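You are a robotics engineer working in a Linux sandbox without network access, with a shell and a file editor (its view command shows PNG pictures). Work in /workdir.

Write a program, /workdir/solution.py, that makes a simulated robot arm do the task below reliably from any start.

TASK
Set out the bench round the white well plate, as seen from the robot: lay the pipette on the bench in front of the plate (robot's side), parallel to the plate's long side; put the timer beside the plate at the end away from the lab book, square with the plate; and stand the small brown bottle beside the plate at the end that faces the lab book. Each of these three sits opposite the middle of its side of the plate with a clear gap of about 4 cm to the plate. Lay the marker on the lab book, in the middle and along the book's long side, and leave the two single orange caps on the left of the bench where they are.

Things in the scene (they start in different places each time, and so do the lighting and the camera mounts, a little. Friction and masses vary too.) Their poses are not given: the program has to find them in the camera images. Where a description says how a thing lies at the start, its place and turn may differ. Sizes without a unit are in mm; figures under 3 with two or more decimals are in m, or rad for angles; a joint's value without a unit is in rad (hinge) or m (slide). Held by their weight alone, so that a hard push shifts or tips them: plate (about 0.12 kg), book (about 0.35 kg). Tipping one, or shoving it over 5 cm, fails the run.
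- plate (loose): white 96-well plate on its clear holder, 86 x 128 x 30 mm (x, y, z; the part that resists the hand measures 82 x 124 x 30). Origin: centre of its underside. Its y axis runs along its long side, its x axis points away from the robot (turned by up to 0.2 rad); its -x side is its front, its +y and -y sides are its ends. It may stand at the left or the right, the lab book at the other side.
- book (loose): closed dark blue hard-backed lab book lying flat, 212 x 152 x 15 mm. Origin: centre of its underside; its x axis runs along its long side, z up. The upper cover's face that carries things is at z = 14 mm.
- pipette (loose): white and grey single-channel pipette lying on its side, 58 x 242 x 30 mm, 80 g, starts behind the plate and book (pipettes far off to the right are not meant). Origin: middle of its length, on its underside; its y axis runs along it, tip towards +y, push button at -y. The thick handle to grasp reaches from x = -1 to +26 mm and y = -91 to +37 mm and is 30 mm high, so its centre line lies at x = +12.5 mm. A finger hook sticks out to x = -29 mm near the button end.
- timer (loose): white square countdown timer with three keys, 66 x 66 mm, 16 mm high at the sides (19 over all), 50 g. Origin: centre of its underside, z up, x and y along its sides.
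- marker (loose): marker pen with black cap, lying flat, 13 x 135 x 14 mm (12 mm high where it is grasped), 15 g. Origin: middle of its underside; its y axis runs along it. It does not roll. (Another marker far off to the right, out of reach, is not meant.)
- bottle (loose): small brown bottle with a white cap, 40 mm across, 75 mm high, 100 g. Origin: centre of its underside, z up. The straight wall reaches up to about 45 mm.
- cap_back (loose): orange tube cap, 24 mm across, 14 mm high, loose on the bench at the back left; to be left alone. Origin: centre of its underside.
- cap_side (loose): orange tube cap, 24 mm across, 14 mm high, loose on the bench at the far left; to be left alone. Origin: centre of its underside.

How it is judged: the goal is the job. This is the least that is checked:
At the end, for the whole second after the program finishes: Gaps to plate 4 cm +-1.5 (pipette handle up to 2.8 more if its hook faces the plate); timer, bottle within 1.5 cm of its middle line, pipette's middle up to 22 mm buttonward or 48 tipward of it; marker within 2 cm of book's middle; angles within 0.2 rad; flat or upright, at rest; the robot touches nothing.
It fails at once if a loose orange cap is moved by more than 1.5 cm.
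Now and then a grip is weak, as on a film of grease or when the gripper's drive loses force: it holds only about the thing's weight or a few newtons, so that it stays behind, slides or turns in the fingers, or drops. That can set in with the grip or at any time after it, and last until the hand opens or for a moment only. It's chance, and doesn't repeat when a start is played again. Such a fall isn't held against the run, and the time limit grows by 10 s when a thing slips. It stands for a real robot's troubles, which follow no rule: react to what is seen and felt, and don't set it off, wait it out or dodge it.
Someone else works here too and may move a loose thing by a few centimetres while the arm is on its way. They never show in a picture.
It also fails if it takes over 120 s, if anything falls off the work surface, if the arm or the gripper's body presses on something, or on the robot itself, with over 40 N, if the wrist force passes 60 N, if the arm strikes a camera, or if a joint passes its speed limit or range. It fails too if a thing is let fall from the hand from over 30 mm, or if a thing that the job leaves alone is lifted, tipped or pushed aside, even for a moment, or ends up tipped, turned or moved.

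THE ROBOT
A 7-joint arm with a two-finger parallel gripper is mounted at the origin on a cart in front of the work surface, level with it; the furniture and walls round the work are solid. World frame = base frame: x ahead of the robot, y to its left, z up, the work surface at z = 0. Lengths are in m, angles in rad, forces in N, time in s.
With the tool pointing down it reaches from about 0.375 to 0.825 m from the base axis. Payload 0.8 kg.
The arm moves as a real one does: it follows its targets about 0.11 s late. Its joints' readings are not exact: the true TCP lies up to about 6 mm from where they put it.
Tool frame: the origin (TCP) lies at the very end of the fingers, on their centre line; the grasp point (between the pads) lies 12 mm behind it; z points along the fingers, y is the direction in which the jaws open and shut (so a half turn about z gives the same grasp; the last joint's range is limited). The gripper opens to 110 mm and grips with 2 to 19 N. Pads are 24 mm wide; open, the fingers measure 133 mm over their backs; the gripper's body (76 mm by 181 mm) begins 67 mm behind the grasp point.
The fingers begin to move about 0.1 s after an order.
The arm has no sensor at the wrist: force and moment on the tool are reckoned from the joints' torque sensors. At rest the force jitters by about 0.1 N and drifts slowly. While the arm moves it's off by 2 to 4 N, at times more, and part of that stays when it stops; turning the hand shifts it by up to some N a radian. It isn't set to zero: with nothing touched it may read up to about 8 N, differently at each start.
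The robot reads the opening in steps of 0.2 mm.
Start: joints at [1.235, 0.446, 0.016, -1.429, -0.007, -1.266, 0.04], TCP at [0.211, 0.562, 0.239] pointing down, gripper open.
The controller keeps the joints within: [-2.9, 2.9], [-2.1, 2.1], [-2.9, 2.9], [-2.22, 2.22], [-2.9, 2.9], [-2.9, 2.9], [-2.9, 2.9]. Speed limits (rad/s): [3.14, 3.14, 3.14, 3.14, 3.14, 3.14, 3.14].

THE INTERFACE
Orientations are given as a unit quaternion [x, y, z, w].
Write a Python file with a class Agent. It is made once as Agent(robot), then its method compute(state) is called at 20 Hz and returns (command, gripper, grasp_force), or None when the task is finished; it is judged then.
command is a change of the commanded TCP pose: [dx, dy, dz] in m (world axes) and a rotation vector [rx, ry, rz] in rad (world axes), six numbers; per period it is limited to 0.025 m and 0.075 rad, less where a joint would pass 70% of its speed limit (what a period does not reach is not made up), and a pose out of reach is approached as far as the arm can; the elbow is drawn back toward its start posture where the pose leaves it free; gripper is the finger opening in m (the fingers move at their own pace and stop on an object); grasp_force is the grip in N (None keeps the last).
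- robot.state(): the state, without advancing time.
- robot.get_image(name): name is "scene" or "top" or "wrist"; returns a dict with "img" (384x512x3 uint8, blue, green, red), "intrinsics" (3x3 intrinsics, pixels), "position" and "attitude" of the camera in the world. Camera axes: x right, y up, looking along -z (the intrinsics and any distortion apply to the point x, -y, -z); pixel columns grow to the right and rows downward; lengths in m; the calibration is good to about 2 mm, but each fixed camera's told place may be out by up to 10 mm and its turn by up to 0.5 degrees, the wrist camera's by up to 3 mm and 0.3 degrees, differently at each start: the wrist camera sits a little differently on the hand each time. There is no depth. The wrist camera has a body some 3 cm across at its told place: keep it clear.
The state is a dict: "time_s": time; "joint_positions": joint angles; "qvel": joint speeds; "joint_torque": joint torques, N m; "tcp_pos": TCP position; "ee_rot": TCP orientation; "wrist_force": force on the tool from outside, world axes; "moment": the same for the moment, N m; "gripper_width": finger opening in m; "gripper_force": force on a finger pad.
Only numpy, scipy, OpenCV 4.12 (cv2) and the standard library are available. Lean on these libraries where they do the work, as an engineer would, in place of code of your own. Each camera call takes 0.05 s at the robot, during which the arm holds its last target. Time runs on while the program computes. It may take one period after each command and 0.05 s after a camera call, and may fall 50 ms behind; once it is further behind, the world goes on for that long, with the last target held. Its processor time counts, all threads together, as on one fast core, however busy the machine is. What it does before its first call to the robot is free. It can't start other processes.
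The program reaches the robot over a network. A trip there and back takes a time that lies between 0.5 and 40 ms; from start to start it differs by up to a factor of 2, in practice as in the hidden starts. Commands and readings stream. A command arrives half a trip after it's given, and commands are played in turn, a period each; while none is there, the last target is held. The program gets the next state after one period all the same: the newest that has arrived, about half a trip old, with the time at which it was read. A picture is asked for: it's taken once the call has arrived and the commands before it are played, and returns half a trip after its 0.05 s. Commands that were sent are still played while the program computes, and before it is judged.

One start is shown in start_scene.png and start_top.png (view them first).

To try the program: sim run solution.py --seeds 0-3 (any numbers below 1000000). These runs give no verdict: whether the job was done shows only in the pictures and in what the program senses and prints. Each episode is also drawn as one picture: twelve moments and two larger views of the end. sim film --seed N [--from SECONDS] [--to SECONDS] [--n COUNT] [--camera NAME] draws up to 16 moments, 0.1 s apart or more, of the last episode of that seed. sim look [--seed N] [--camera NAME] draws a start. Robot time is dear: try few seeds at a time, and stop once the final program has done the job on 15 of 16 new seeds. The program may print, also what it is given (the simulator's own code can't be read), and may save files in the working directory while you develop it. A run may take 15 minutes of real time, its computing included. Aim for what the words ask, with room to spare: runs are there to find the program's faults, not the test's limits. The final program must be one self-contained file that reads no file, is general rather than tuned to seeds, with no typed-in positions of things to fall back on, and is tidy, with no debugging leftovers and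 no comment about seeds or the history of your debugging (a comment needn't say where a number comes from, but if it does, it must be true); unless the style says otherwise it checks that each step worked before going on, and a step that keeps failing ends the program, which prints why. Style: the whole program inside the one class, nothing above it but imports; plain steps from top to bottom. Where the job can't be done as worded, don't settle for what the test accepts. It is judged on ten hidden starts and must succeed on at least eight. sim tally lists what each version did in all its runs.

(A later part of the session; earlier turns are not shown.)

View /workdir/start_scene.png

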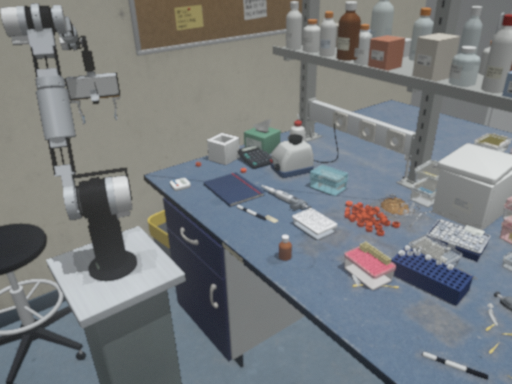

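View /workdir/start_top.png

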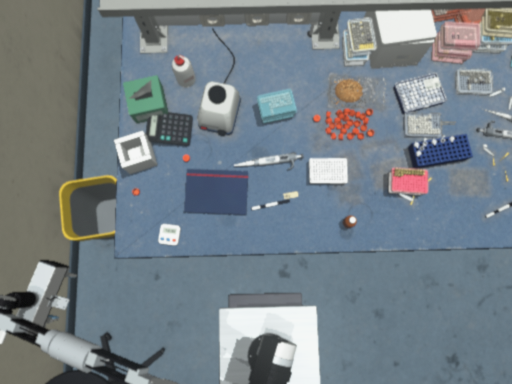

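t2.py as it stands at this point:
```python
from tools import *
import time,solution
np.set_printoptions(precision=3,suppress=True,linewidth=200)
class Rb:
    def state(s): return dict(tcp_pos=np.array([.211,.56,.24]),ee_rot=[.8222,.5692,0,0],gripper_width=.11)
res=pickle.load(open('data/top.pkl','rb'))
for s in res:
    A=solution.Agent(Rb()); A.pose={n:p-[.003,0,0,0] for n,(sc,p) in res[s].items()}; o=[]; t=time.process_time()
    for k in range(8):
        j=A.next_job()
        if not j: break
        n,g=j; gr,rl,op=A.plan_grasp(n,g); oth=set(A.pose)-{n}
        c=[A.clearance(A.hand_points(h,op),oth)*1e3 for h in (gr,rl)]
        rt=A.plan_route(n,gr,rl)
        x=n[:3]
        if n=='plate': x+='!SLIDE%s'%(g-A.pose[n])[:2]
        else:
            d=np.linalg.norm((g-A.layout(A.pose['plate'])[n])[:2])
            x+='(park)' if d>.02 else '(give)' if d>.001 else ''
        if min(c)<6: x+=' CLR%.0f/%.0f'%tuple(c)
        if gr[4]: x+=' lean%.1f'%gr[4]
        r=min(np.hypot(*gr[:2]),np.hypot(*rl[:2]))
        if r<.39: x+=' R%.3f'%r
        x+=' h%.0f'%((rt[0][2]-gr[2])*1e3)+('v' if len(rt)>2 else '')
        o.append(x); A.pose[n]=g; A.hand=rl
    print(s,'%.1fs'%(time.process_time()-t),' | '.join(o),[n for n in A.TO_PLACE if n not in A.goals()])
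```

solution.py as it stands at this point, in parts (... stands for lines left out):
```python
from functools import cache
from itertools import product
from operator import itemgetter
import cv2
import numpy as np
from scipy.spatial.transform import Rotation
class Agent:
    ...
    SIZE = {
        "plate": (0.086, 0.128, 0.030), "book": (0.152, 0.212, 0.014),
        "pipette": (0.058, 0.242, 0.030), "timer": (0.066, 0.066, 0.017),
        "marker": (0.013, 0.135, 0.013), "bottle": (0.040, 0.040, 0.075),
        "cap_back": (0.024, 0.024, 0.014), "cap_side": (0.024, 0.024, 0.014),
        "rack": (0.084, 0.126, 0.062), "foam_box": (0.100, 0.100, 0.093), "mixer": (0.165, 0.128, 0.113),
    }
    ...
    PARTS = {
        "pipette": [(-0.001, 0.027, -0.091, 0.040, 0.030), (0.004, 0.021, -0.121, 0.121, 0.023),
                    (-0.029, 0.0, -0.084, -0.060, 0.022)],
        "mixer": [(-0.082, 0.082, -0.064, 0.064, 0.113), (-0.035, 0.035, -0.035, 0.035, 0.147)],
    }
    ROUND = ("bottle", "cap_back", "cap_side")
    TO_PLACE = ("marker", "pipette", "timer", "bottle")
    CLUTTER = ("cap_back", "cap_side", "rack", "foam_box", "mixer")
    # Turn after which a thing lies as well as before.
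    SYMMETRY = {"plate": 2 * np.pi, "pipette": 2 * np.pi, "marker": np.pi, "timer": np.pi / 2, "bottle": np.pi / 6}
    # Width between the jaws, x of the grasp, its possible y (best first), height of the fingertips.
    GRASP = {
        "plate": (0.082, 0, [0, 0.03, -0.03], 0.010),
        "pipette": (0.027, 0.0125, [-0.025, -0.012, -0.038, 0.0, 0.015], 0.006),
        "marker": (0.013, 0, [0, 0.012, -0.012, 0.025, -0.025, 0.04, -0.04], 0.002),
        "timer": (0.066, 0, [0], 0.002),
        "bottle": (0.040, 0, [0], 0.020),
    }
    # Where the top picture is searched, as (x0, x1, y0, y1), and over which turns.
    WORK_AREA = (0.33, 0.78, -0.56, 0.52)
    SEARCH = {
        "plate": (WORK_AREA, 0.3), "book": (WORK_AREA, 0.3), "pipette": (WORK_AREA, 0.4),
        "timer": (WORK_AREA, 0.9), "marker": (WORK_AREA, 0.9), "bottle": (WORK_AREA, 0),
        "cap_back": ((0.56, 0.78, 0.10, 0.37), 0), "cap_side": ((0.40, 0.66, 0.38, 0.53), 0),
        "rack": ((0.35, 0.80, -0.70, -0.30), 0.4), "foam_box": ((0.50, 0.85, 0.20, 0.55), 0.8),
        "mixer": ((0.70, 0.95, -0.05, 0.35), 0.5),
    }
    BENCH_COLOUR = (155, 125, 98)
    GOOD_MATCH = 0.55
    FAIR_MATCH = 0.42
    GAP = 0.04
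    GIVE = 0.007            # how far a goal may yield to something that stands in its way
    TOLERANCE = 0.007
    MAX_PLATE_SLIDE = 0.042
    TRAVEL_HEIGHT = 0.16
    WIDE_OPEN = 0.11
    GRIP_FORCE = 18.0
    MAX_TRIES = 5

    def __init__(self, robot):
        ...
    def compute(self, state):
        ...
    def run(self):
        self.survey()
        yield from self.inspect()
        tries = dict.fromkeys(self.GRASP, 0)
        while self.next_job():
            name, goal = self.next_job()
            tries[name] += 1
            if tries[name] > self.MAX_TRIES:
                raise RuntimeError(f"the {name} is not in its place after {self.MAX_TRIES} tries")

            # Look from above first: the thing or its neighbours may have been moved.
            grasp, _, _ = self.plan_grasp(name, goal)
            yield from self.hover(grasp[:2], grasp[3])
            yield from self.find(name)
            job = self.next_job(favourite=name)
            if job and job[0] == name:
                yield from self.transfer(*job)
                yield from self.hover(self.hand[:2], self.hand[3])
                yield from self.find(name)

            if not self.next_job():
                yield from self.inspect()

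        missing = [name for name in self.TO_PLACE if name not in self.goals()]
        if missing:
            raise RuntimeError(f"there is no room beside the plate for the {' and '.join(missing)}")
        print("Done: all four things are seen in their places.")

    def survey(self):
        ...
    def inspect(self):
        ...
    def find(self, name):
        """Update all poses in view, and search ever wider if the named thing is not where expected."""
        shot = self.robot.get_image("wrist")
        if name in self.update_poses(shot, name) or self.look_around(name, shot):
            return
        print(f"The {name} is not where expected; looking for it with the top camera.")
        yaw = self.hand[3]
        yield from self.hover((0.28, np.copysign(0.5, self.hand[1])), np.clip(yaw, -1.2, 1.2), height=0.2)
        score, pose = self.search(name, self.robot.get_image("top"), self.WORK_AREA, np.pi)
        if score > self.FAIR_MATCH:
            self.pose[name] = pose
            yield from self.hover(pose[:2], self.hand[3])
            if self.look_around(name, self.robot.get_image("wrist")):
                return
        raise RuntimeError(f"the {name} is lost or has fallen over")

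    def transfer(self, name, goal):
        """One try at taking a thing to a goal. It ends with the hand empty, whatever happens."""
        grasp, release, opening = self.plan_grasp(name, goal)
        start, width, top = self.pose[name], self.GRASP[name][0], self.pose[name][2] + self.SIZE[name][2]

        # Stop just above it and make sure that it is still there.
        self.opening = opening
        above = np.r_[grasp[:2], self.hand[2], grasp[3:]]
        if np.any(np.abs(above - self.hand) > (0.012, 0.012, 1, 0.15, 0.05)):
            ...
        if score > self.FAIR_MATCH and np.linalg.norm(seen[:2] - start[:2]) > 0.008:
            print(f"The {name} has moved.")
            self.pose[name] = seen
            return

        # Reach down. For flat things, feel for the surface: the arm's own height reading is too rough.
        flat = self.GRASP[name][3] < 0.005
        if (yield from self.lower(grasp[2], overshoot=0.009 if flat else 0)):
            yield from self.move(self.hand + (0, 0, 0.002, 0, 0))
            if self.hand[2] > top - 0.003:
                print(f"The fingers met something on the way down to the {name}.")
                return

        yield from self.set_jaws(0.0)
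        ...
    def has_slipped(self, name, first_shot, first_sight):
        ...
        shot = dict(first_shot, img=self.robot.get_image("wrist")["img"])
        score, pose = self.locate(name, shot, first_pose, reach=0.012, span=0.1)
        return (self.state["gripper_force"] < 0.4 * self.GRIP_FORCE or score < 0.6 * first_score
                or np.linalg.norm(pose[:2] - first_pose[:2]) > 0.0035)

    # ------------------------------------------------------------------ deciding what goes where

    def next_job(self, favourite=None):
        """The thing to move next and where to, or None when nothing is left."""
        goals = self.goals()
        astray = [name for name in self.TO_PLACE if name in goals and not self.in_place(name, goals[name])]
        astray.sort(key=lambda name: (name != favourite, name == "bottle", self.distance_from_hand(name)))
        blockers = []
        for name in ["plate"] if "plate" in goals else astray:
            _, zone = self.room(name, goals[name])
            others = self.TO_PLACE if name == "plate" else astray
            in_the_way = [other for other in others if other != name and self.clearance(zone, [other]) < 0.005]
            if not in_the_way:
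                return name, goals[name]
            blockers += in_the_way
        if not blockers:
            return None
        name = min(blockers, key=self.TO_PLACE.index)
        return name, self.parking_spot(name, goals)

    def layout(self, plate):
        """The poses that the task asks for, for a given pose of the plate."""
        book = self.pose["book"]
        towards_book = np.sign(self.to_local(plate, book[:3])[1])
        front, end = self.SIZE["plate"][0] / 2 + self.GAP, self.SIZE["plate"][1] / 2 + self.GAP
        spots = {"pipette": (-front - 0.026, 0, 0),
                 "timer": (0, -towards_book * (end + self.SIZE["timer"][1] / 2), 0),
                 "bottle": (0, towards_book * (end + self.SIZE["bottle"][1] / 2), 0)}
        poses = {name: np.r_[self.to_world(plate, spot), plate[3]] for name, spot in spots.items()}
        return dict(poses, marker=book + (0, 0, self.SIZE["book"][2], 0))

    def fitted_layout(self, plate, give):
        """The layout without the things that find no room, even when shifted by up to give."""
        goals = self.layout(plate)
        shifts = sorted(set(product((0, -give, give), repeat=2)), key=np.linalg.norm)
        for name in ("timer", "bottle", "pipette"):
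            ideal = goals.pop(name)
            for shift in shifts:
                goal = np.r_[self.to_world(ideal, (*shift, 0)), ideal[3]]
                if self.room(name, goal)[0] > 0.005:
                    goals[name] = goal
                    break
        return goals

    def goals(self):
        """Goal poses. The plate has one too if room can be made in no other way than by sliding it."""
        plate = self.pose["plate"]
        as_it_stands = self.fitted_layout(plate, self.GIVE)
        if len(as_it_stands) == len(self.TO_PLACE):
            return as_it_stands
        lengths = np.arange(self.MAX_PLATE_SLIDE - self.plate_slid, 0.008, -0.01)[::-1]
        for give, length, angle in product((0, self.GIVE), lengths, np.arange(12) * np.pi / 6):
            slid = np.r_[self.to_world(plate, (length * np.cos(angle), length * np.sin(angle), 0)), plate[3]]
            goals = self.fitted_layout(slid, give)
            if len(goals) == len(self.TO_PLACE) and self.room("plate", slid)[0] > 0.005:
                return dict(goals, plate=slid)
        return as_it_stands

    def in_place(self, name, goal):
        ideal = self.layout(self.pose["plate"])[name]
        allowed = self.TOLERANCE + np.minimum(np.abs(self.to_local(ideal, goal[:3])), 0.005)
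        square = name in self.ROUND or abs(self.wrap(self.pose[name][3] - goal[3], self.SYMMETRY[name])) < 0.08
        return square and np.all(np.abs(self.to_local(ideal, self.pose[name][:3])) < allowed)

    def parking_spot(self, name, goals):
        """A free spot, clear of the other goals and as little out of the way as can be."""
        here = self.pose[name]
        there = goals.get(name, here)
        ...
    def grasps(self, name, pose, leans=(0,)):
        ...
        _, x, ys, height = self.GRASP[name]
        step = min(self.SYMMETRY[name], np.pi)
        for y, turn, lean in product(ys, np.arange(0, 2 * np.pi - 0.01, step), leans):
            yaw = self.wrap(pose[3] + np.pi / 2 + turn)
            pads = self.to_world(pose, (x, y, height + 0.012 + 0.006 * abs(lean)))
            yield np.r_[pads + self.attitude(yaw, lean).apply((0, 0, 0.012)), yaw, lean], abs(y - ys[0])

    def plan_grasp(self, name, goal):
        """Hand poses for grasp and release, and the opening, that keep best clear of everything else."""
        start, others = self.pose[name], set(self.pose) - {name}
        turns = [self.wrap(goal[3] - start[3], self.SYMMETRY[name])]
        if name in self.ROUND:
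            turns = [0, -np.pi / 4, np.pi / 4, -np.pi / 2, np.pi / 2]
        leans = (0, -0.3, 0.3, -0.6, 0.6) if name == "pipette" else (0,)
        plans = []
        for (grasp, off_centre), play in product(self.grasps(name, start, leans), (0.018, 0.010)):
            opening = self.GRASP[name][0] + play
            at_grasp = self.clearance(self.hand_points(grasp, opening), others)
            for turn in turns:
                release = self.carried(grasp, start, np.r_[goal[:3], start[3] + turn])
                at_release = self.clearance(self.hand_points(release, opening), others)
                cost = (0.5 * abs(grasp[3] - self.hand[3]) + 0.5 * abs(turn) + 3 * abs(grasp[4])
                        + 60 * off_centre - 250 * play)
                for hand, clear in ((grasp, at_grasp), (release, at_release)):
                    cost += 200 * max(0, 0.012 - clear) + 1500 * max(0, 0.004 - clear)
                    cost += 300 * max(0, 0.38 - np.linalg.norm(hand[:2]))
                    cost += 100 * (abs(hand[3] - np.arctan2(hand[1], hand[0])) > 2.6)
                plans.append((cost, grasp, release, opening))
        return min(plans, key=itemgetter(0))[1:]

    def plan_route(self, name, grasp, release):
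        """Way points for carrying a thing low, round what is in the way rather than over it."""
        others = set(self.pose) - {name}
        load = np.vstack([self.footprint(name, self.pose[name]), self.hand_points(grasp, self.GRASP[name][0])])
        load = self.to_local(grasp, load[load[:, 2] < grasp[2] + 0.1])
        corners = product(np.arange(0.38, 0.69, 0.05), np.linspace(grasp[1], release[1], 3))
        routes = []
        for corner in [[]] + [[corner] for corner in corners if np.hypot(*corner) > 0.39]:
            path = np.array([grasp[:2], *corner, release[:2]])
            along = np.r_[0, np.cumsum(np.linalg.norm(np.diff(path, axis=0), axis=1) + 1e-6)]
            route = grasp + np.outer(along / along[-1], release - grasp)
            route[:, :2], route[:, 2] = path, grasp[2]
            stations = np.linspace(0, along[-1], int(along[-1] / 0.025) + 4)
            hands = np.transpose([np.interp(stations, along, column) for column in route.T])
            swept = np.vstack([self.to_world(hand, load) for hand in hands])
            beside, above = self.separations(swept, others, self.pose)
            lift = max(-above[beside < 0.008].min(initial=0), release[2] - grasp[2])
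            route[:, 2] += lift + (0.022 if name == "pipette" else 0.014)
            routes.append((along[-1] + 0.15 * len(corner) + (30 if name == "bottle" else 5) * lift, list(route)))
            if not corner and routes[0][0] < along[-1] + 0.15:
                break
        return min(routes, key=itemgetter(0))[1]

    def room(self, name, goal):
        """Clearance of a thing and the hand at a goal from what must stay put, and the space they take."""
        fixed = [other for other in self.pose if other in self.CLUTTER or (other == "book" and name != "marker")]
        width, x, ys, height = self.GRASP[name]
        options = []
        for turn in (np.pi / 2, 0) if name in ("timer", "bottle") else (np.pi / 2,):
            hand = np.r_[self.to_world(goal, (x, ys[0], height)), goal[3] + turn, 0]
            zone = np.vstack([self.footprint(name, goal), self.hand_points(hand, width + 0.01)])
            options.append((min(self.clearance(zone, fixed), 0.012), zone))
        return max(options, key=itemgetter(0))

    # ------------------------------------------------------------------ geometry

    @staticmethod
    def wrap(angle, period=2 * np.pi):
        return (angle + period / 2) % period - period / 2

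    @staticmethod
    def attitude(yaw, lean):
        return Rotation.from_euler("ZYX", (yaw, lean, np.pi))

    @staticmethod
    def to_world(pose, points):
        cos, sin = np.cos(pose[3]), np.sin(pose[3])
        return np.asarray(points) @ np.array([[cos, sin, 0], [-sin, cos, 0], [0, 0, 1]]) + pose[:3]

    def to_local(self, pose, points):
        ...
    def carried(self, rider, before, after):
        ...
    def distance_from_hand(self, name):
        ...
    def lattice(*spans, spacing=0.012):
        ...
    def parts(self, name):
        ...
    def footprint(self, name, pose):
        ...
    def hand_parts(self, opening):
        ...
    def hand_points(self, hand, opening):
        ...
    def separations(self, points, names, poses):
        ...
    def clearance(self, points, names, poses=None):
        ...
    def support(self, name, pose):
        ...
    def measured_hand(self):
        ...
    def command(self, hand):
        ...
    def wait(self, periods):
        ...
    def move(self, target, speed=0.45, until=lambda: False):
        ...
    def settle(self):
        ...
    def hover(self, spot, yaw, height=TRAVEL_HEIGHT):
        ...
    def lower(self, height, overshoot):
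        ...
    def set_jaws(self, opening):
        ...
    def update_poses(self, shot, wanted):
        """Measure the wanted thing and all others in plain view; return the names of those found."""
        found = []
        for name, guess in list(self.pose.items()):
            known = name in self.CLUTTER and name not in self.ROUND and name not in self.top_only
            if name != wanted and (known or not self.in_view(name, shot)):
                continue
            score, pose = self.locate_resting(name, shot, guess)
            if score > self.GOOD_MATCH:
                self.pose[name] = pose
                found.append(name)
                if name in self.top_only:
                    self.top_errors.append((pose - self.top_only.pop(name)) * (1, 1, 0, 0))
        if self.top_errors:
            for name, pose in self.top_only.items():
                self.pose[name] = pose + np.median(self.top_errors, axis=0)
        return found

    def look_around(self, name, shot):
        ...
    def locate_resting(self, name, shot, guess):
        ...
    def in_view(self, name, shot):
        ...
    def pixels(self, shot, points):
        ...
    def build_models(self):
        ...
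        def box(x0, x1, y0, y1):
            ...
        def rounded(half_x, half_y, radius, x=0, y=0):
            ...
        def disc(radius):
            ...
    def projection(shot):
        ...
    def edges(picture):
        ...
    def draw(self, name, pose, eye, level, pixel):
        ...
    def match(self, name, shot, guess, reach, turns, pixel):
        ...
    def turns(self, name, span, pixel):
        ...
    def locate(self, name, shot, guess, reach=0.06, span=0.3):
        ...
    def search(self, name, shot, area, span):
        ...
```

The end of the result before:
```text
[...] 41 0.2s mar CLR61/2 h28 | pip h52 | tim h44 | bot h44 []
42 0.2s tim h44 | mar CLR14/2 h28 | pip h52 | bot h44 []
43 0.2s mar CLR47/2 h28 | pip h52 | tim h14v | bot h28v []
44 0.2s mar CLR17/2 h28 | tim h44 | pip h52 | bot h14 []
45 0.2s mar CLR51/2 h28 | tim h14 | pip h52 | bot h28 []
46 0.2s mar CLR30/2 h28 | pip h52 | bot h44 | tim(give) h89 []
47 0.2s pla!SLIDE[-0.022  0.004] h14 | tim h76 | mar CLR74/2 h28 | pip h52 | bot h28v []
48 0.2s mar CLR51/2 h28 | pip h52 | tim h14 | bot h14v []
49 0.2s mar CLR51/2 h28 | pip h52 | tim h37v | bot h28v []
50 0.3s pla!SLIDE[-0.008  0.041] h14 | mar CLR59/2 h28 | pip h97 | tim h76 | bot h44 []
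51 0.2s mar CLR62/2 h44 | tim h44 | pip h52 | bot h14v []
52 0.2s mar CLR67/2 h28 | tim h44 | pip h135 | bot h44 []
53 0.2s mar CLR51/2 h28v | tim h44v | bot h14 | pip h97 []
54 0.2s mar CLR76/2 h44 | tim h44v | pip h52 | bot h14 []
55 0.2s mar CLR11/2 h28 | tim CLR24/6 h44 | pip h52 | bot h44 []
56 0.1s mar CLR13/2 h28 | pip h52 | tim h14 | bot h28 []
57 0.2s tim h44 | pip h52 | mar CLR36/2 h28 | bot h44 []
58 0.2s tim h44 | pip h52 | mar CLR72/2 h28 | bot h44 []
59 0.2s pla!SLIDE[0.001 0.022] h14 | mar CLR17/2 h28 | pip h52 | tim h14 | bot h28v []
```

```bash
cd /workdir; cat > ed.py <<'E'
import re
s=open('solution.py').read()
def rep(a,b):
    global s
    assert s.count(a)==1,(s.count(a),a)
    s=s.replace(a,b)
def meth(name,new):
    global s
    m=re.search(r'^    def %s\(.*?(?=^    (def |@|# ---)|\Z)'%name,s,re.S|re.M); assert m,name
    s=s[:m.start()]+(new.strip('\n')+'\n\n' if new else '')+s[m.end():]
def save(): open('solution.py','w').write(s.rstrip('\n')+'\n')
E
python3 - <<'E'
from ed import *
rep('"timer": (0.066, 0, [0], 0.002)','"timer": (0.066, 0, [0, 0.01, -0.01], 0.002)')
rep('''    # Where the top picture''','''    LEANS = {"pipette": (0, -0.3, 0.3, -0.6, 0.6), "timer": (0, -0.35, 0.35)}
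    # Where the top picture''')
rep("GIVE = 0.007 ","GIVE = 0.008 ")
meth('grasps','''
    def grasps(self, name, pose):
        """Hand poses that hold a thing, each with its distance from the best grasp point."""
        _, x, offsets, height = self.GRASP[name]
        turns = np.arange(0, np.pi - 0.01, self.SYMMETRY[name])
        for lean, offset, turn, side in product(self.LEANS.get(name, [0]), offsets, turns, (1, -1)):
            tip = self.to_world(pose + (0, 0, 0, turn), (x, offset, height + 0.012 * np.sin(abs(lean))))
            yield np.r_[tip, self.wrap(pose[3] + turn + side * np.pi / 2), lean], abs(offset - offsets[0])
''')
rep('''    def plan_grasp(self, name, goal):
        """Hand poses for grasp and release, and the opening, that keep best clear of everything else."""''','''    def plan_grasp(self, name, goal, poses=None):
        """The grasp pose, release pose and opening that keep best clear of all else, and that clearance."""''')
rep('''        leans = (0, -0.3, 0.3, -0.6, 0.6) if name == "pipette" else (0,)\n''','')
rep("self.grasps(name, start, leans)","self.grasps(name, start)")
rep("self.clearance(self.hand_points(grasp, opening), others)","self.clearance(self.hand_points(grasp, opening), round_start, poses)")
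rep("self.clearance(self.hand_points(release, opening), others)","self.clearance(self.hand_points(release, opening), round_goal, poses)")
rep("        start, others = self.pose[name], set(self.pose) - {name}\n","""        start = self.pose[name]
        round_start, round_goal = self.obstacles(name, start), self.obstacles(name, goal)
""")
rep("plans.append((cost, grasp, release, opening))","plans.append((cost, grasp, release, opening, min(at_grasp, at_release)))")
rep("grasp, _, _ = self.plan_grasp(name, goal)","grasp = self.plan_grasp(name, goal)[0]")
rep("grasp, release, opening = self.plan_grasp(name, goal)","grasp, release, opening, _ = self.plan_grasp(name, goal)")
meth('room','''
    def room(self, name, goal):
        """Clearance of a thing and the hand at a goal from what must stay put, and the space they take."""
        fixed = self.obstacles(name, goal) - {"plate", *self.TO_PLACE}
        footprint = self.footprint(name, goal)
        own_room = self.clearance(footprint, fixed)
        if own_room < self.MARGIN:
            return own_room, footprint
        options = []
        for hand, _ in self.grasps(name, goal):
            points = self.hand_points(hand, self.GRASP[name][0] + 0.01)
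            options.append((min(own_room, self.clearance(points, fixed)), np.vstack([footprint, points])))
            if options[-1][0] > self.MARGIN:
                break
        return max(options, key=itemgetter(0))

    def obstacles(self, name, pose):
        """The other things that rise above the level on which a thing lies."""
        return {other for other, (_, _, z, _) in self.pose.items()
                if other != name and z + self.SIZE[other][2] > pose[2] + 0.001}
''')
rep("    TOLERANCE =","    MARGIN = 0.005          # least clearance that counts as room\n    TOLERANCE =")
meth('next_job','''
    def next_job(self, favourite=None):
        """The thing to move next and where to, or None when nothing is left."""
        goals = self.goals()
        astray = [name for name in self.TO_PLACE if name in goals and not self.in_place(name, goals[name])]
        astray.sort(key=lambda name: (name != favourite, name == "bottle", self.distance_from_hand(name)))
        blockers = []
        for name in ["plate"] if "plate" in goals else astray:
            _, zone = self.room(name, goals[name])
            others = [other for other in (self.TO_PLACE if name == "plate" else astray) if other != name]
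            in_the_way = [other for other in others if self.clearance(zone, [other]) < self.MARGIN]
            if name == "bottle" and not in_the_way:
                # It is tall enough to hinder the hand's body while the other things are moved.
                afterwards = dict(self.pose, bottle=goals[name])
                if any(self.plan_grasp(other, goals[other], afterwards)[3] < self.MARGIN for other in others):
                    in_the_way = [name]
            if not in_the_way:
                return name, goals[name]
            blockers += in_the_way
        if not blockers:
            return None
        name = min(blockers, key=self.TO_PLACE.index)
        return name, self.parking_spot(name, goals)
''')
meth('fitted_layout','''
    def fit(self, name, ideal, give):
        """The pose nearest the ideal, shifted by at most give each way, where there is room; else None."""
        for shift in sorted(set(product((0, -give, give), repeat=2)), key=np.linalg.norm):
            goal = np.r_[self.to_world(ideal, (*shift, 0)), ideal[3]]
            if self.room(name, goal)[0] > self.MARGIN:
                return goal
        return None
''')
meth('goals','''
    def goals(self):
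        """Goal poses. The plate has one too if room can be made in no other way than by sliding it."""
        plate = self.pose["plate"]
        options = [(self.GIVE, plate)]
        lengths = np.arange(self.MAX_PLATE_SLIDE - self.plate_slid, 0.008, -0.01)[::-1]
        ways = ((0, 0), (self.GIVE, 0), (self.GIVE, -0.15), (self.GIVE, 0.15))
        for (give, turn), length, angle in product(ways, lengths, np.arange(12) * np.pi / 6):
            options.append((give, plate + (length * np.cos(angle), length * np.sin(angle), 0, turn)))
        for give, spot in options:
            if (all(self.fit(name, ideal, give) is not None for name, ideal in self.layout(spot).items())
                    and (spot is plate or self.room("plate", spot)[0] > self.MARGIN)):
                break
        else:
            give, spot = options[0]
        goals = {name: self.fit(name, ideal, give) for name, ideal in self.layout(spot).items()}
        goals["plate"] = None if spot is plate else spot
        return {name: goal for name, goal in goals.items() if goal is not None}
''')
rep('''        spots = {"pipette": (-front - 0.026, 0, 0),
                 "timer": (0, -towards_book * (end + self.SIZE["timer"][1] / 2), 0),
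                 "bottle": (0, towards_book * (end + self.SIZE["bottle"][1] / 2), 0)}''','''        spots = {"timer": (0, -towards_book * (end + self.SIZE["timer"][1] / 2), 0),
                 "bottle": (0, towards_book * (end + self.SIZE["bottle"][1] / 2), 0),
                 "pipette": (-front - 0.026, 0, 0)}''')
rep('''            lift = max(-above[beside < 0.008].min(initial=0), release[2] - grasp[2])
''','''            # What is merely close by at either end need not be climbed over.
            at_ends = np.roll(np.where(above < 0, beside, 1), len(load), axis=1)[:, :2 * len(load)].min(1)
            margin = np.clip(at_ends - 0.002, 0.002, 0.009)[:, None]
            lift = max(-above[beside < margin].min(initial=0), release[2] - grasp[2])
''')
save()
E
sed -i 's/gr,rl,op=A/gr,rl,op,_=A/; s/c=\[A.clearance(A.hand_points(h,op),oth)\*1e3 for h in (gr,rl)\]/c=[A.clearance(A.hand_points(h,op),A.obstacles(n,q))*1e3 for h,q in ((gr,A.pose[n]),(rl,g))]/; s/(g-A.pose\[n\])\[:2\]$/(g-A.pose[n])/' t2.py; python3 t2.py | grep -E "SLIDE|CLR|park|lean| R|'"
cat > dbg_tail.py <<'E'


import pickle, time
np.set_printoptions(precision=3, suppress=True, linewidth=200)
Base = Agent
class Agent(Base):
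    def __init__(s, robot):
        s.shots=[]; s.tr=[]
        class W:
            def state(w): return robot.state()
            def get_image(w,n):
                im=robot.get_image(n); s.shots.append((s.state['time_s'],n,im)); return im
        super().__init__(W())
    def say(s,*a): print('%.1f'%s.state['time_s'],*a)
    def compute(s,st):
        s.tr.append((s.hand,s.opening,st))
        r=super().compute(st)
        if r is None:
            s.say('END')
            L=s.layout(s.pose['plate'])
            print('ERR',*[(n,np.round(s.to_local(L[n],s.pose[n][:3])[:2]*1e3).tolist(),round(float(s.wrap(s.pose[n][3]-L[n][3],s.SYMMETRY[n])),2)) for n in L])
            f='data/r_%d.pkl'%(int(s.shots[0][2]['img'].sum())%100000); print(f)
            pickle.dump((s.shots,s.tr),open(f,'wb'))
        return r
    def find(s,name):
        s.sc=[]
        yield from super().find(name)
        s.say('find',name,s.pose[name],' '.join(s.sc))
    def locate_resting(s,name,*a,**k):
        r=super().locate_resting(name,*a,**k); s.sc.append('%s %.2f'%(name[:5],r[0])); return r
    def locate(s,name,shot,guess,**k):
        r=super().locate(name,shot,guess,**k)
        if k and hasattr(s,'ev'): s.ev.append('loc%.2f%s'%(r[0],np.round((r[1]-guess)[:2]*1e3)))
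        return r
    def transfer(s,name,goal):
        s.ev=[]; t=s.state['time_s']
        yield from super().transfer(name,goal)
        s.say('TRANSFER from %.1f'%t,name,goal,'yaw/lean',s.hand[3:],' '.join(s.ev))
    def lower(s,h,overshoot):
        r=yield from super().lower(h,overshoot)
        s.ev.append('low(%.0f>%.1f%s)'%(h*1e3,s.hand[2]*1e3,'C' if r else '')); return r
    def set_jaws(s,o):
        yield from super().set_jaws(o)
        if o==0: s.ev.append('grip(%.1f,%.0fN)'%(s.state['gripper_width']*1e3,s.state['gripper_force']))
E
cat solution.py dbg_tail.py > dbg.py; sim run dbg.py --seeds 0-1
```

```text
1 0.2s tim h14 | mar h28 | pip lean-0.3 h52 | bot h28v []
3 0.4s pip h52 | mar h28 | tim(park) h14 | bot h44 | tim h44 []
5 0.3s mar h28 | pip h52 | tim(give) lean-0.3 h44 | bot h44 []
6 0.3s pla!SLIDE[0.021 0.036 0.    0.   ] h14 | pip h52 | mar h28 | tim lean0.3 h44 | bot h44 []
7 0.3s tim CLR51/6 h44 | mar h28 | bot h14v | pip h97 []
8 0.3s pla!SLIDE[0.016 0.028 0.    0.   ] h14 | tim CLR32/6 h44 | mar h28 | bot h14v | pip h97 []
13 0.3s mar h44 | pip h52 | tim lean-0.3 h44 | bot h14v []
17 0.3s pla!SLIDE[0.042 0.    0.    0.   ] h14 | pip(give) h52 | tim(give) h76 | mar h28 | bot h37v []
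18 0.2s tim(give) lean-0.3 h44 | pip h52 | mar h28 | bot h28 []
20 0.3s tim h14 | mar h28 | bot(park) h14 | pip lean0.6 h97 | bot h14 []
22 0.2s tim h14 | pip lean-0.6 h52 | mar h28 | bot h14 []
23 0.2s mar h28 | tim h14 | pip lean-0.3 h52v | bot h14 []
24 0.3s mar h28 | tim h44 | bot(give) h14v | pip CLR-1/6 lean-0.6 h97 []
26 0.2s pla!SLIDE[0.011 0.019 0.    0.   ] h14 | mar h28 | pip h52 | tim h44 | bot h44 []
29 0.3s tim(give) h44v | mar h28v | pip lean0.6 h52 | bot h14 []
33 0.2s pla!SLIDE[-0.01   0.006  0.     0.   ] h14 | mar h28 | pip R0.390 h52 | tim h44 | bot h44 []
34 0.3s tim(give) CLR67/6 h65 | mar h28 | bot h14v | pip h97 []
39 0.2s tim h14 | pip lean-0.3 h52 | mar h28 | bot h14 []
47 0.4s tim(park) h44 | pla!SLIDE[-0.028  0.016  0.     0.   ] h14 | tim h76 | mar h28 | pip h52 | bot h28v []
50 0.3s pla!SLIDE[0.    0.042 0.    0.   ] h14 | mar h28 | pip h52 | tim h44 | bot h44 []
55 0.2s mar h28 | tim CLR20/5 h44 | pip h52 | bot h44 []
59 0.2s pla!SLIDE[0.    0.022 0.    0.   ] h14 | mar h28 | pip h52 | tim h14 | bot h28v []
seed 0: ran (50.89 s, 2.22 s of it while the program computed)
  peaks (forces smoothed over 0.04 s; joint_speed as a share of its limit): {'wrist_N': 23.31, 'joint_speed': 0.38}
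  printed:
    3.4 find book [0.543 0.2   0.    0.048] book 0.88 bottl 0.80 cap_b 0.89
    5.6 find plate [ 0.581 -0.182  0.    -0.2  ] plate 0.85 timer 0.94
    6.8 find timer [ 0.436 -0.108  0.    -0.19 ] timer 0.94
    13.5 TRANSFER from 6.8 timer [ 0.554 -0.316  0.    -0.2  ] yaw/lean [1.371 0.   ] loc0.89[1. 0.] low(2>-2.9C) grip(65.9,18N) loc0.86[1. 0.] loc0.81[0. 0.] low(-1>-3.6C)
    14.6 find timer [ 0.556 -0.317  0.    -0.2  ] timer 0.88
    15.8 find marker [ 0.364 -0.444  0.    -0.09 ] marke 0.84
    24.1 TRANSFER from 15.8 marker [0.543 0.2   0.014 0.048] yaw/lean [1.619 0.   ] loc0.81[ 0. -0.] low(2>-3.9C) grip(11.7,18N) loc0.69[0. 0.] loc0.66[0. 0.] low(12>10.0C)
    25.1 find marker [0.545 0.201 0.014 0.048] marke 0.85 cap_b 0.86
    26.7 find pipette [ 0.666 -0.029  0.     0.087] pipet 0.77
    33.0 TRANSFER from 26.7 pipette [ 0.474 -0.16   0.    -0.2  ] yaw/lean [1.371 0.   ] loc0.62[-0.  0.] low(6>6.0) grip(26.9,18N) loc0.48[1. 2.] loc0.46[0. 1.] low(6>7.8C)
    34.0 find pipette [ 0.474 -0.161  0.    -0.188] plate 0.82 pipet 0.72
    36.8 find bottle [0.402 0.35  0.    0.   ] bottl 0.80 cap_b 0.82 cap_s 0.87
    45.7 TRANSFER from 36.8 bottle [ 0.605 -0.06   0.    -0.2  ] yaw/lean [1.571 0.   ] loc0.79[1. 0.] low(20>20.0) grip(39.5,18N) loc0.65[1. 1.] loc0.69[0. 0.] loc0.69[0. 0.] low(20>20.0C)
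    46.7 find bottle [ 0.607 -0.06   0.     0.   ] bottl 0.82
    47.6 find plate [ 0.581 -0.181  0.    -0.2  ] plate 0.84 pipet 0.68 bottl 0.89
    49.3 find book [0.542 0.201 0.    0.048] book 0.90 marke 0.86 cap_b 0.88
    Done: all four things are seen in their places.
    49.3 END
    ERR ('timer', [2.0, -2.0], 0.0) ('bottle', [1.0, -2.0], 0.2) ('pipette', [1.0, -1.0], 0.0) ('marker', [2.0, -0.0], 0.0)
    data/r_82744.pkl
seed 1: ran (48.08 s, 2.38 s of it while the program computed)
  peaks (forces smoothed over 0.04 s; joint_speed as a share of its limit): {'wrist_N': 21.44, 'joint_speed': 0.46}
  printed:
    3.7 find plate [0.546 0.149 0.    0.16 ] plate 0.80 timer 0.89 cap_b 0.88
    5.6 find book [ 0.499 -0.141  0.    -0.027] book 0.89
    7.0 find marker [0.445 0.095 0.    0.04 ] plate 0.74 marke 0.82
    13.2 TRANSFER from 7.0 marker [ 0.499 -0.141  0.014 -0.027] yaw/lean [1.544 0.   ] loc0.82[ 1. -1.] low(2>-3.2C) grip(11.7,18N) loc0.64[-3. -2.] loc0.65[0. 0.] low(13>10.7C)
    14.2 find marker [ 0.498 -0.141  0.014 -0.027] marke 0.84
    15.6 find pipette [ 0.639  0.096  0.    -0.037] plate 0.73 pipet 0.70
    22.1 TRANSFER from 15.6 pipette [0.441 0.129 0.    0.183] yaw/lean [ 1.754 -0.3  ] loc0.67[0. 0.] low(10>9.5) grip(26.9,18N) loc0.52[-2.  0.] loc0.52[0. 0.] low(10>11.6C)
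    23.9 find pipette [0.439 0.128 0.    0.183] plate 0.76 pipet 0.72 cap_b 0.83
    25.3 find timer [ 0.466  0.317  0.    -0.35 ] timer 0.87 cap_b 0.83 cap_s 0.87
    30.9 TRANSFER from 25.3 timer [0.52  0.283 0.    0.183] yaw/lean [1.754 0.   ] loc0.84[0. 1.] low(2>-3.9C) grip(65.9,18N) loc0.79[-1.  2.] loc0.79[0. 0.] low(-2>-4.1C)
    32.0 find timer [0.519 0.285 0.    0.183] timer 0.85 cap_b 0.85 cap_s 0.86
    34.9 find bottle [ 0.357 -0.283  0.     0.   ] bottl 0.81
    43.0 TRANSFER from 34.9 bottle [0.568 0.026 0.    0.183] yaw/lean [1.571 0.   ] loc0.80[0. 0.] low(20>20.0) grip(39.3,18N) loc0.66[-1.  1.] loc0.68[0. 0.] loc0.68[0. 0.] low(20>19.6C)
    44.0 find bottle [0.568 0.026 0.    0.   ] bottl 0.78
    45.0 find plate [0.546 0.149 0.    0.16 ] plate 0.78 timer 0.85 cap_b 0.88
    46.5 find book [ 0.499 -0.141  0.    -0.027] book 0.89 marke 0.86 bottl 0.74
    Done: all four things are seen in their places.
    46.5 END
    ERR ('timer', [-4.0, -1.0], 0.02) ('bottle', [0.0, -3.0], -0.16) ('pipette', [-0.0, -4.0], 0.02) ('marker', [-1.0, -1.0], 0.0)
    data/r_31859.pkl
seed 0 drawn, picture: /workdir/pics/film_7_0.png
seed 1 drawn, picture: /workdir/pics/film_7_1.png
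2 run
```

View /workdir/pics/film_7_0.png

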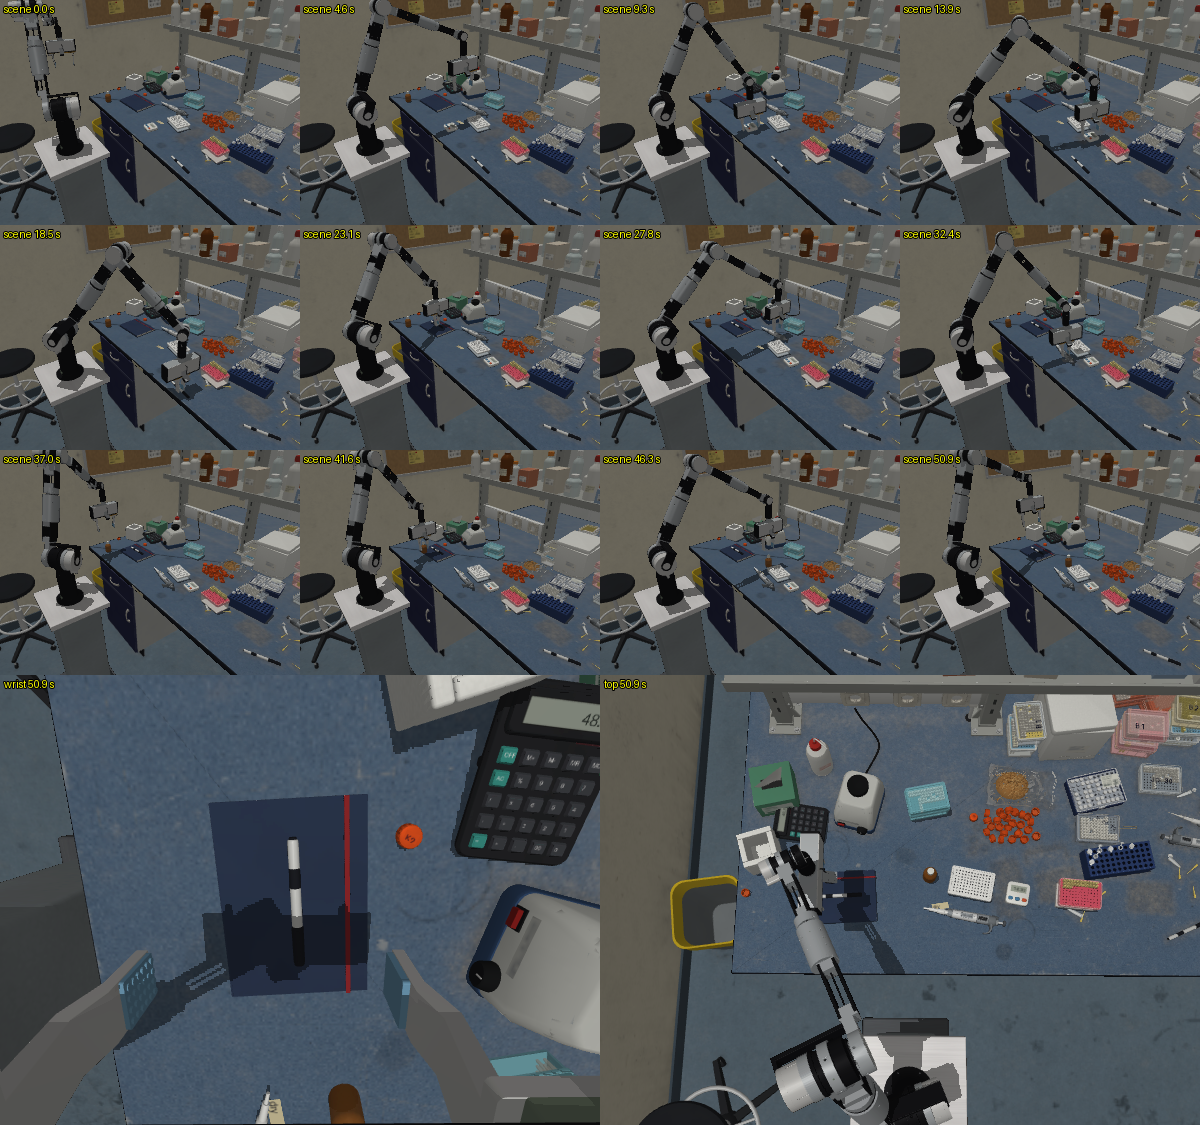

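```bash
cd /workdir; python3 - <<'E'
from ed import *
meth('inspect','''
    def inspect(self, names):
        """Go round with the wrist camera until each of the named things has been seen afresh."""
        unseen = set(names)
        while unseen:
            name = min(unseen & {"plate", "book"} or unseen, key=self.distance_from_hand)
            side = np.copysign(1, self.hand[3])
            yield from self.hover(self.pose[name][:2] + (-0.01, 0.02 * side), side * np.pi / 2, height=0.2)
            unseen -= yield from self.find(name)
''')
rep('''        yield from self.inspect()
        tries''','''        yield from self.inspect(["plate", "book"])
        tries''')
rep("self.inspect()",'self.inspect(["plate", "book", *self.TO_PLACE])')
rep('''        """Update all poses in view, and search ever wider if the named thing is not where expected."""''','''        """Measure all things in view, searching ever wider for the named one; return the names seen."""''')
rep('''        if name in self.update_poses(shot, name) or self.look_around(name, shot):
            return
''','''        found = self.update_poses(shot, name)
        if name in found or self.look_around(name, shot):
            return found | {name}
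''')
rep('''get_image("wrist")):
                return
''','''get_image("wrist")):
                return found | {name}
''')
rep("found = []","found = set()"); rep("found.append(name)","found.add(name)")
rep("overshoot=0.009 if","overshoot=0.012 if")
save()
E
sed -i 's/        yield from super().find(name)/        r=yield from super().find(name)/; s/^\(        s.say(.find.,name.*\)$/\1; return r/' dbg_tail.py
cat > t3.py <<'E'
exec(open('t2.py').read().split('for s in res')[0])
for s in (24,):
    A=solution.Agent(Rb()); A.pose={n:p-[.003,0,0,0] for n,(sc,p) in res[s].items()}
    print(A.pose)
    for g,o in A.grasps('pipette',A.pose['pipette']):
        if g[3]>0: print(g,{n:round(A.clearance(A.hand_points(g,.045),[n])*1e3) for n in ('mixer','plate','cap_back')})
E
python3 t3.py; cat solution.py dbg_tail.py > dbg.py; sim run dbg.py --seeds 3,6,22 | grep -v " find "
```

```text
{'plate': array([0.5  , 0.208, 0.   , 0.   ]), 'book': array([ 0.466, -0.274,  0.   , -0.102]), 'pipette': array([0.65 , 0.124, 0.   , 0.114]), 'timer': array([ 0.432, -0.442,  0.   , -0.225]), 'marker': array([ 0.428, -0.032,  0.   , -0.073]), 'bottle': array([0.382, 0.286, 0.   , 0.   ]), 'cap_back': array([0.663, 0.245, 0.   , 0.   ]), 'cap_side': array([0.551, 0.405, 0.   , 0.   ]), 'rack': array([ 0.554, -0.494,  0.   , -0.1  ]), 'foam_box': array([0.666, 0.429, 0.   , 0.307]), 'mixer': array([ 0.82 ,  0.148,  0.   , -0.223])}
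[0.665 0.101 0.006 1.685 0.   ] {'mixer': -21, 'plate': 55, 'cap_back': 94}
[0.664 0.114 0.006 1.685 0.   ] {'mixer': -23, 'plate': 55, 'cap_back': 81}
[0.667 0.088 0.006 1.685 0.   ] {'mixer': -19, 'plate': 55, 'cap_back': 107}
[0.662 0.125 0.006 1.685 0.   ] {'mixer': -19, 'plate': 55, 'cap_back': 71}
[0.661 0.14  0.006 1.685 0.   ] {'mixer': -21, 'plate': 55, 'cap_back': 71}
[ 0.665  0.101  0.01   1.685 -0.3  ] {'mixer': -17, 'plate': 61, 'cap_back': 119}
[ 0.664  0.114  0.01   1.685 -0.3  ] {'mixer': -21, 'plate': 61, 'cap_back': 106}
[ 0.667  0.088  0.01   1.685 -0.3  ] {'mixer': -14, 'plate': 66, 'cap_back': 132}
[ 0.662  0.125  0.01   1.685 -0.3  ] {'mixer': -21, 'plate': 55, 'cap_back': 94}
[ 0.661  0.14   0.01   1.685 -0.3  ] {'mixer': -22, 'plate': 53, 'cap_back': 81}
[0.665 0.101 0.01  1.685 0.3  ] {'mixer': -20, 'plate': 44, 'cap_back': 72}
[0.664 0.114 0.01  1.685 0.3  ] {'mixer': -21, 'plate': 44, 'cap_back': 60}
[0.667 0.088 0.01  1.685 0.3  ] {'mixer': -23, 'plate': 44, 'cap_back': 85}
[0.662 0.125 0.01  1.685 0.3  ] {'mixer': -17, 'plate': 44, 'cap_back': 60}
[0.661 0.14  0.01  1.685 0.3  ] {'mixer': -17, 'plate': 44, 'cap_back': 60}
[ 0.665  0.101  0.013  1.685 -0.6  ] {'mixer': -1, 'plate': 69, 'cap_back': 122}
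[ 0.664  0.114  0.013  1.685 -0.6  ] {'mixer': -13, 'plate': 68, 'cap_back': 109}
[ 0.667  0.088  0.013  1.685 -0.6  ] {'mixer': 11, 'plate': 76, 'cap_back': 135}
[ 0.662  0.125  0.013  1.685 -0.6  ] {'mixer': -14, 'plate': 59, 'cap_back': 97}
[ 0.661  0.14   0.013  1.685 -0.6  ] {'mixer': -24, 'plate': 56, 'cap_back': 82}
[0.665 0.101 0.013 1.685 0.6  ] {'mixer': -18, 'plate': 27, 'cap_back': 50}
[0.664 0.114 0.013 1.685 0.6  ] {'mixer': -14, 'plate': 27, 'cap_back': 43}
[0.667 0.088 0.013 1.685 0.6  ] {'mixer': -22, 'plate': 27, 'cap_back': 50}
[0.662 0.125 0.013 1.685 0.6  ] {'mixer': -14, 'plate': 27, 'cap_back': 43}
[0.661 0.14  0.013 1.685 0.6  ] {'mixer': -10, 'plate': 27, 'cap_back': 43}
seed 3: ran (72.88 s, 3.43 s of it while the program computed)
  peaks (forces smoothed over 0.04 s; joint_speed as a share of its limit): {'wrist_N': 19.42, 'joint_speed': 0.44}; upsets: ['pipette was moved 25 mm at 3.0 s']
  printed:
    The marker has slipped out of the fingers.
    12.0 TRANSFER from 7.5 marker [ 0.563 -0.196  0.014 -0.089] yaw/lean [1.265 0.   ] loc0.84[0. 0.] low(2>-3.6C) grip(11.7,18N) loc0.68[0. 0.] loc0.66[0. 0.]
    19.5 TRANSFER from 13.6 marker [ 0.563 -0.196  0.014 -0.089] yaw/lean [1.482 0.   ] loc0.83[0. 0.] low(2>-3.7C) grip(11.7,18N) loc0.66[-1. -1.] loc0.66[0. 0.] low(12>10.0C)
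    28.2 TRANSFER from 21.7 pipette [0.454 0.187 0.    0.017] yaw/lean [1.587 0.   ] loc0.59[ 0. -1.] low(6>6.0) grip(26.9,18N) loc0.45[-1. -1.] loc0.43[1. 0.] low(6>7.4C)
    38.5 TRANSFER from 32.2 timer [ 0.66   0.04   0.    -0.035] yaw/lean [-0.035  0.   ] loc0.84[0. 0.] low(2>-3.5C) grip(66.0,18N) loc0.80[0. 0.] loc0.80[0. 0.] low(-1>-4.0C)
    The bottle is slipping; setting it down to grasp it anew.
    45.4 TRANSFER from 41.0 bottle [0.565 0.066 0.    0.017] yaw/lean [0. 0.] loc0.74[0. 0.] low(20>20.0) grip(39.5,18N) loc0.62[1. 0.] loc0.23[8. 0.] low(20>48.7C)
    53.9 TRANSFER from 46.9 bottle [0.565 0.066 0.    0.017] yaw/lean [0. 0.] loc0.74[0. 0.] low(20>20.0) grip(39.3,18N) loc0.61[1. 0.] loc0.61[0. 0.] low(20>20.9C)
    62.9 TRANSFER from 55.8 timer [0.563 0.324 0.    0.017] yaw/lean [0.017 0.   ] loc0.82[1. 0.] low(2>-4.6C) grip(65.9,18N) loc0.77[ 2. -1.] loc0.76[0. 0.] low(-3>-4.5C)
    Done: all four things are seen in their places.
    71.2 END
    ERR ('timer', [3.0, -2.0], 0.0) ('bottle', [1.0, 3.0], -0.02) ('pipette', [2.0, 1.0], 0.0) ('marker', [1.0, -1.0], 0.0)
    data/r_35571.pkl
seed 6: ran (74.88 s, 3.01 s of it while the program computed)
  peaks (forces smoothed over 0.04 s; joint_speed as a share of its limit): {'wrist_N': 27.81, 'joint_speed': 0.39}
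  printed:
    12.3 TRANSFER from 7.5 plate [ 0.571 -0.248  0.    -0.063] yaw/lean [1.507 0.   ] loc0.81[0. 0.] low(10>10.0) grip(82.5,18N) loc0.70[1. 1.] low(10>10.3C)
    21.1 TRANSFER from 14.5 pipette [ 0.46  -0.244  0.    -0.063] yaw/lean [1.507 0.   ] loc0.60[0. 0.] low(6>6.0) grip(26.9,18N) loc0.49[1. 1.] loc0.48[0. 0.] low(6>7.4C)
    30.5 TRANSFER from 24.2 marker [ 0.518  0.151  0.014 -0.048] yaw/lean [1.522 0.   ] loc0.84[ 0. -1.] low(2>-2.9C) grip(11.7,18N) loc0.57[-1. -2.] loc0.55[0. 0.] low(13>10.4C)
    42.4 TRANSFER from 32.8 timer [ 0.561 -0.38   0.    -0.063] yaw/lean [1.507 0.35 ] loc0.83[1. 3.] low(6>-0.7C) grip(65.9,18N) loc0.76[2. 3.] loc0.74[0. 0.] low(1>-0.2C)
    52.4 TRANSFER from 44.9 bottle [ 0.577 -0.127  0.    -0.063] yaw/lean [1.571 0.   ] loc0.81[0. 1.] low(20>20.0) grip(39.3,18N) loc0.78[1. 2.] loc0.74[0. 0.] low(20>20.8C)
    65.2 TRANSFER from 60.1 timer [ 0.562 -0.387  0.    -0.063] yaw/lean [1.507 0.   ] loc0.86[1. 1.] low(2>-4.5C) grip(65.9,18N) loc0.81[2. 3.] loc0.73[0. 0.] low(-3>-4.6C)
    Done: all four things are seen in their places.
    73.5 END
    ERR ('timer', [5.0, 1.0], 0.0) ('bottle', [3.0, -1.0], 0.06) ('pipette', [2.0, -1.0], 0.0) ('marker', [0.0, -2.0], 0.01)
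    data/r_75160.pkl
seed 22: ran (53.93 s, 2.61 s of it while the program computed)
  peaks (forces smoothed over 0.04 s; joint_speed as a share of its limit): {'wrist_N': 20.59, 'joint_speed': 0.54}
  printed:
    13.5 TRANSFER from 7.2 marker [ 0.589 -0.278  0.014  0.075] yaw/lean [1.646 0.   ] loc0.73[0. 0.] low(2>-4.1C) grip(11.7,18N) loc0.59[1. 0.] loc0.61[-1.  0.] loc0.62[0. 0.] low(12>9.4C)
    23.8 TRANSFER from 16.9 pipette [0.461 0.185 0.    0.06 ] yaw/lean [ 1.631 -0.6  ] loc0.55[0. 0.] low(13>12.8) grip(26.9,18N) loc0.46[1. 1.] loc0.53[ 0. -1.] low(13>14.9C)
    34.7 TRANSFER from 28.3 timer [0.558 0.327 0.    0.06 ] yaw/lean [0.06 0.  ] loc0.82[1. 0.] low(2>-3.6C) grip(65.9,18N) loc0.75[ 1. -1.] loc0.74[0. 0.] low(-2>-3.9C)
    43.6 TRANSFER from 37.6 bottle [0.574 0.068 0.    0.06 ] yaw/lean [0. 0.] loc0.80[0. 0.] low(20>20.0) grip(39.5,18N) loc0.67[1. 0.] loc0.68[0. 0.] low(20>19.6C)
    Done: all four things are seen in their places.
    52.3 END
    ERR ('timer', [-1.0, -1.0], 0.0) ('bottle', [3.0, 3.0], -0.06) ('pipette', [4.0, 3.0], 0.0) ('marker', [2.0, -1.0], 0.0)
    data/r_220.pkl
seed 3 drawn, picture: /workdir/pics/film_10_3.png
seed 6 drawn, picture: /workdir/pics/film_10_6.png
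seed 22 drawn, picture: /workdir/pics/film_10_22.png
3 run
```

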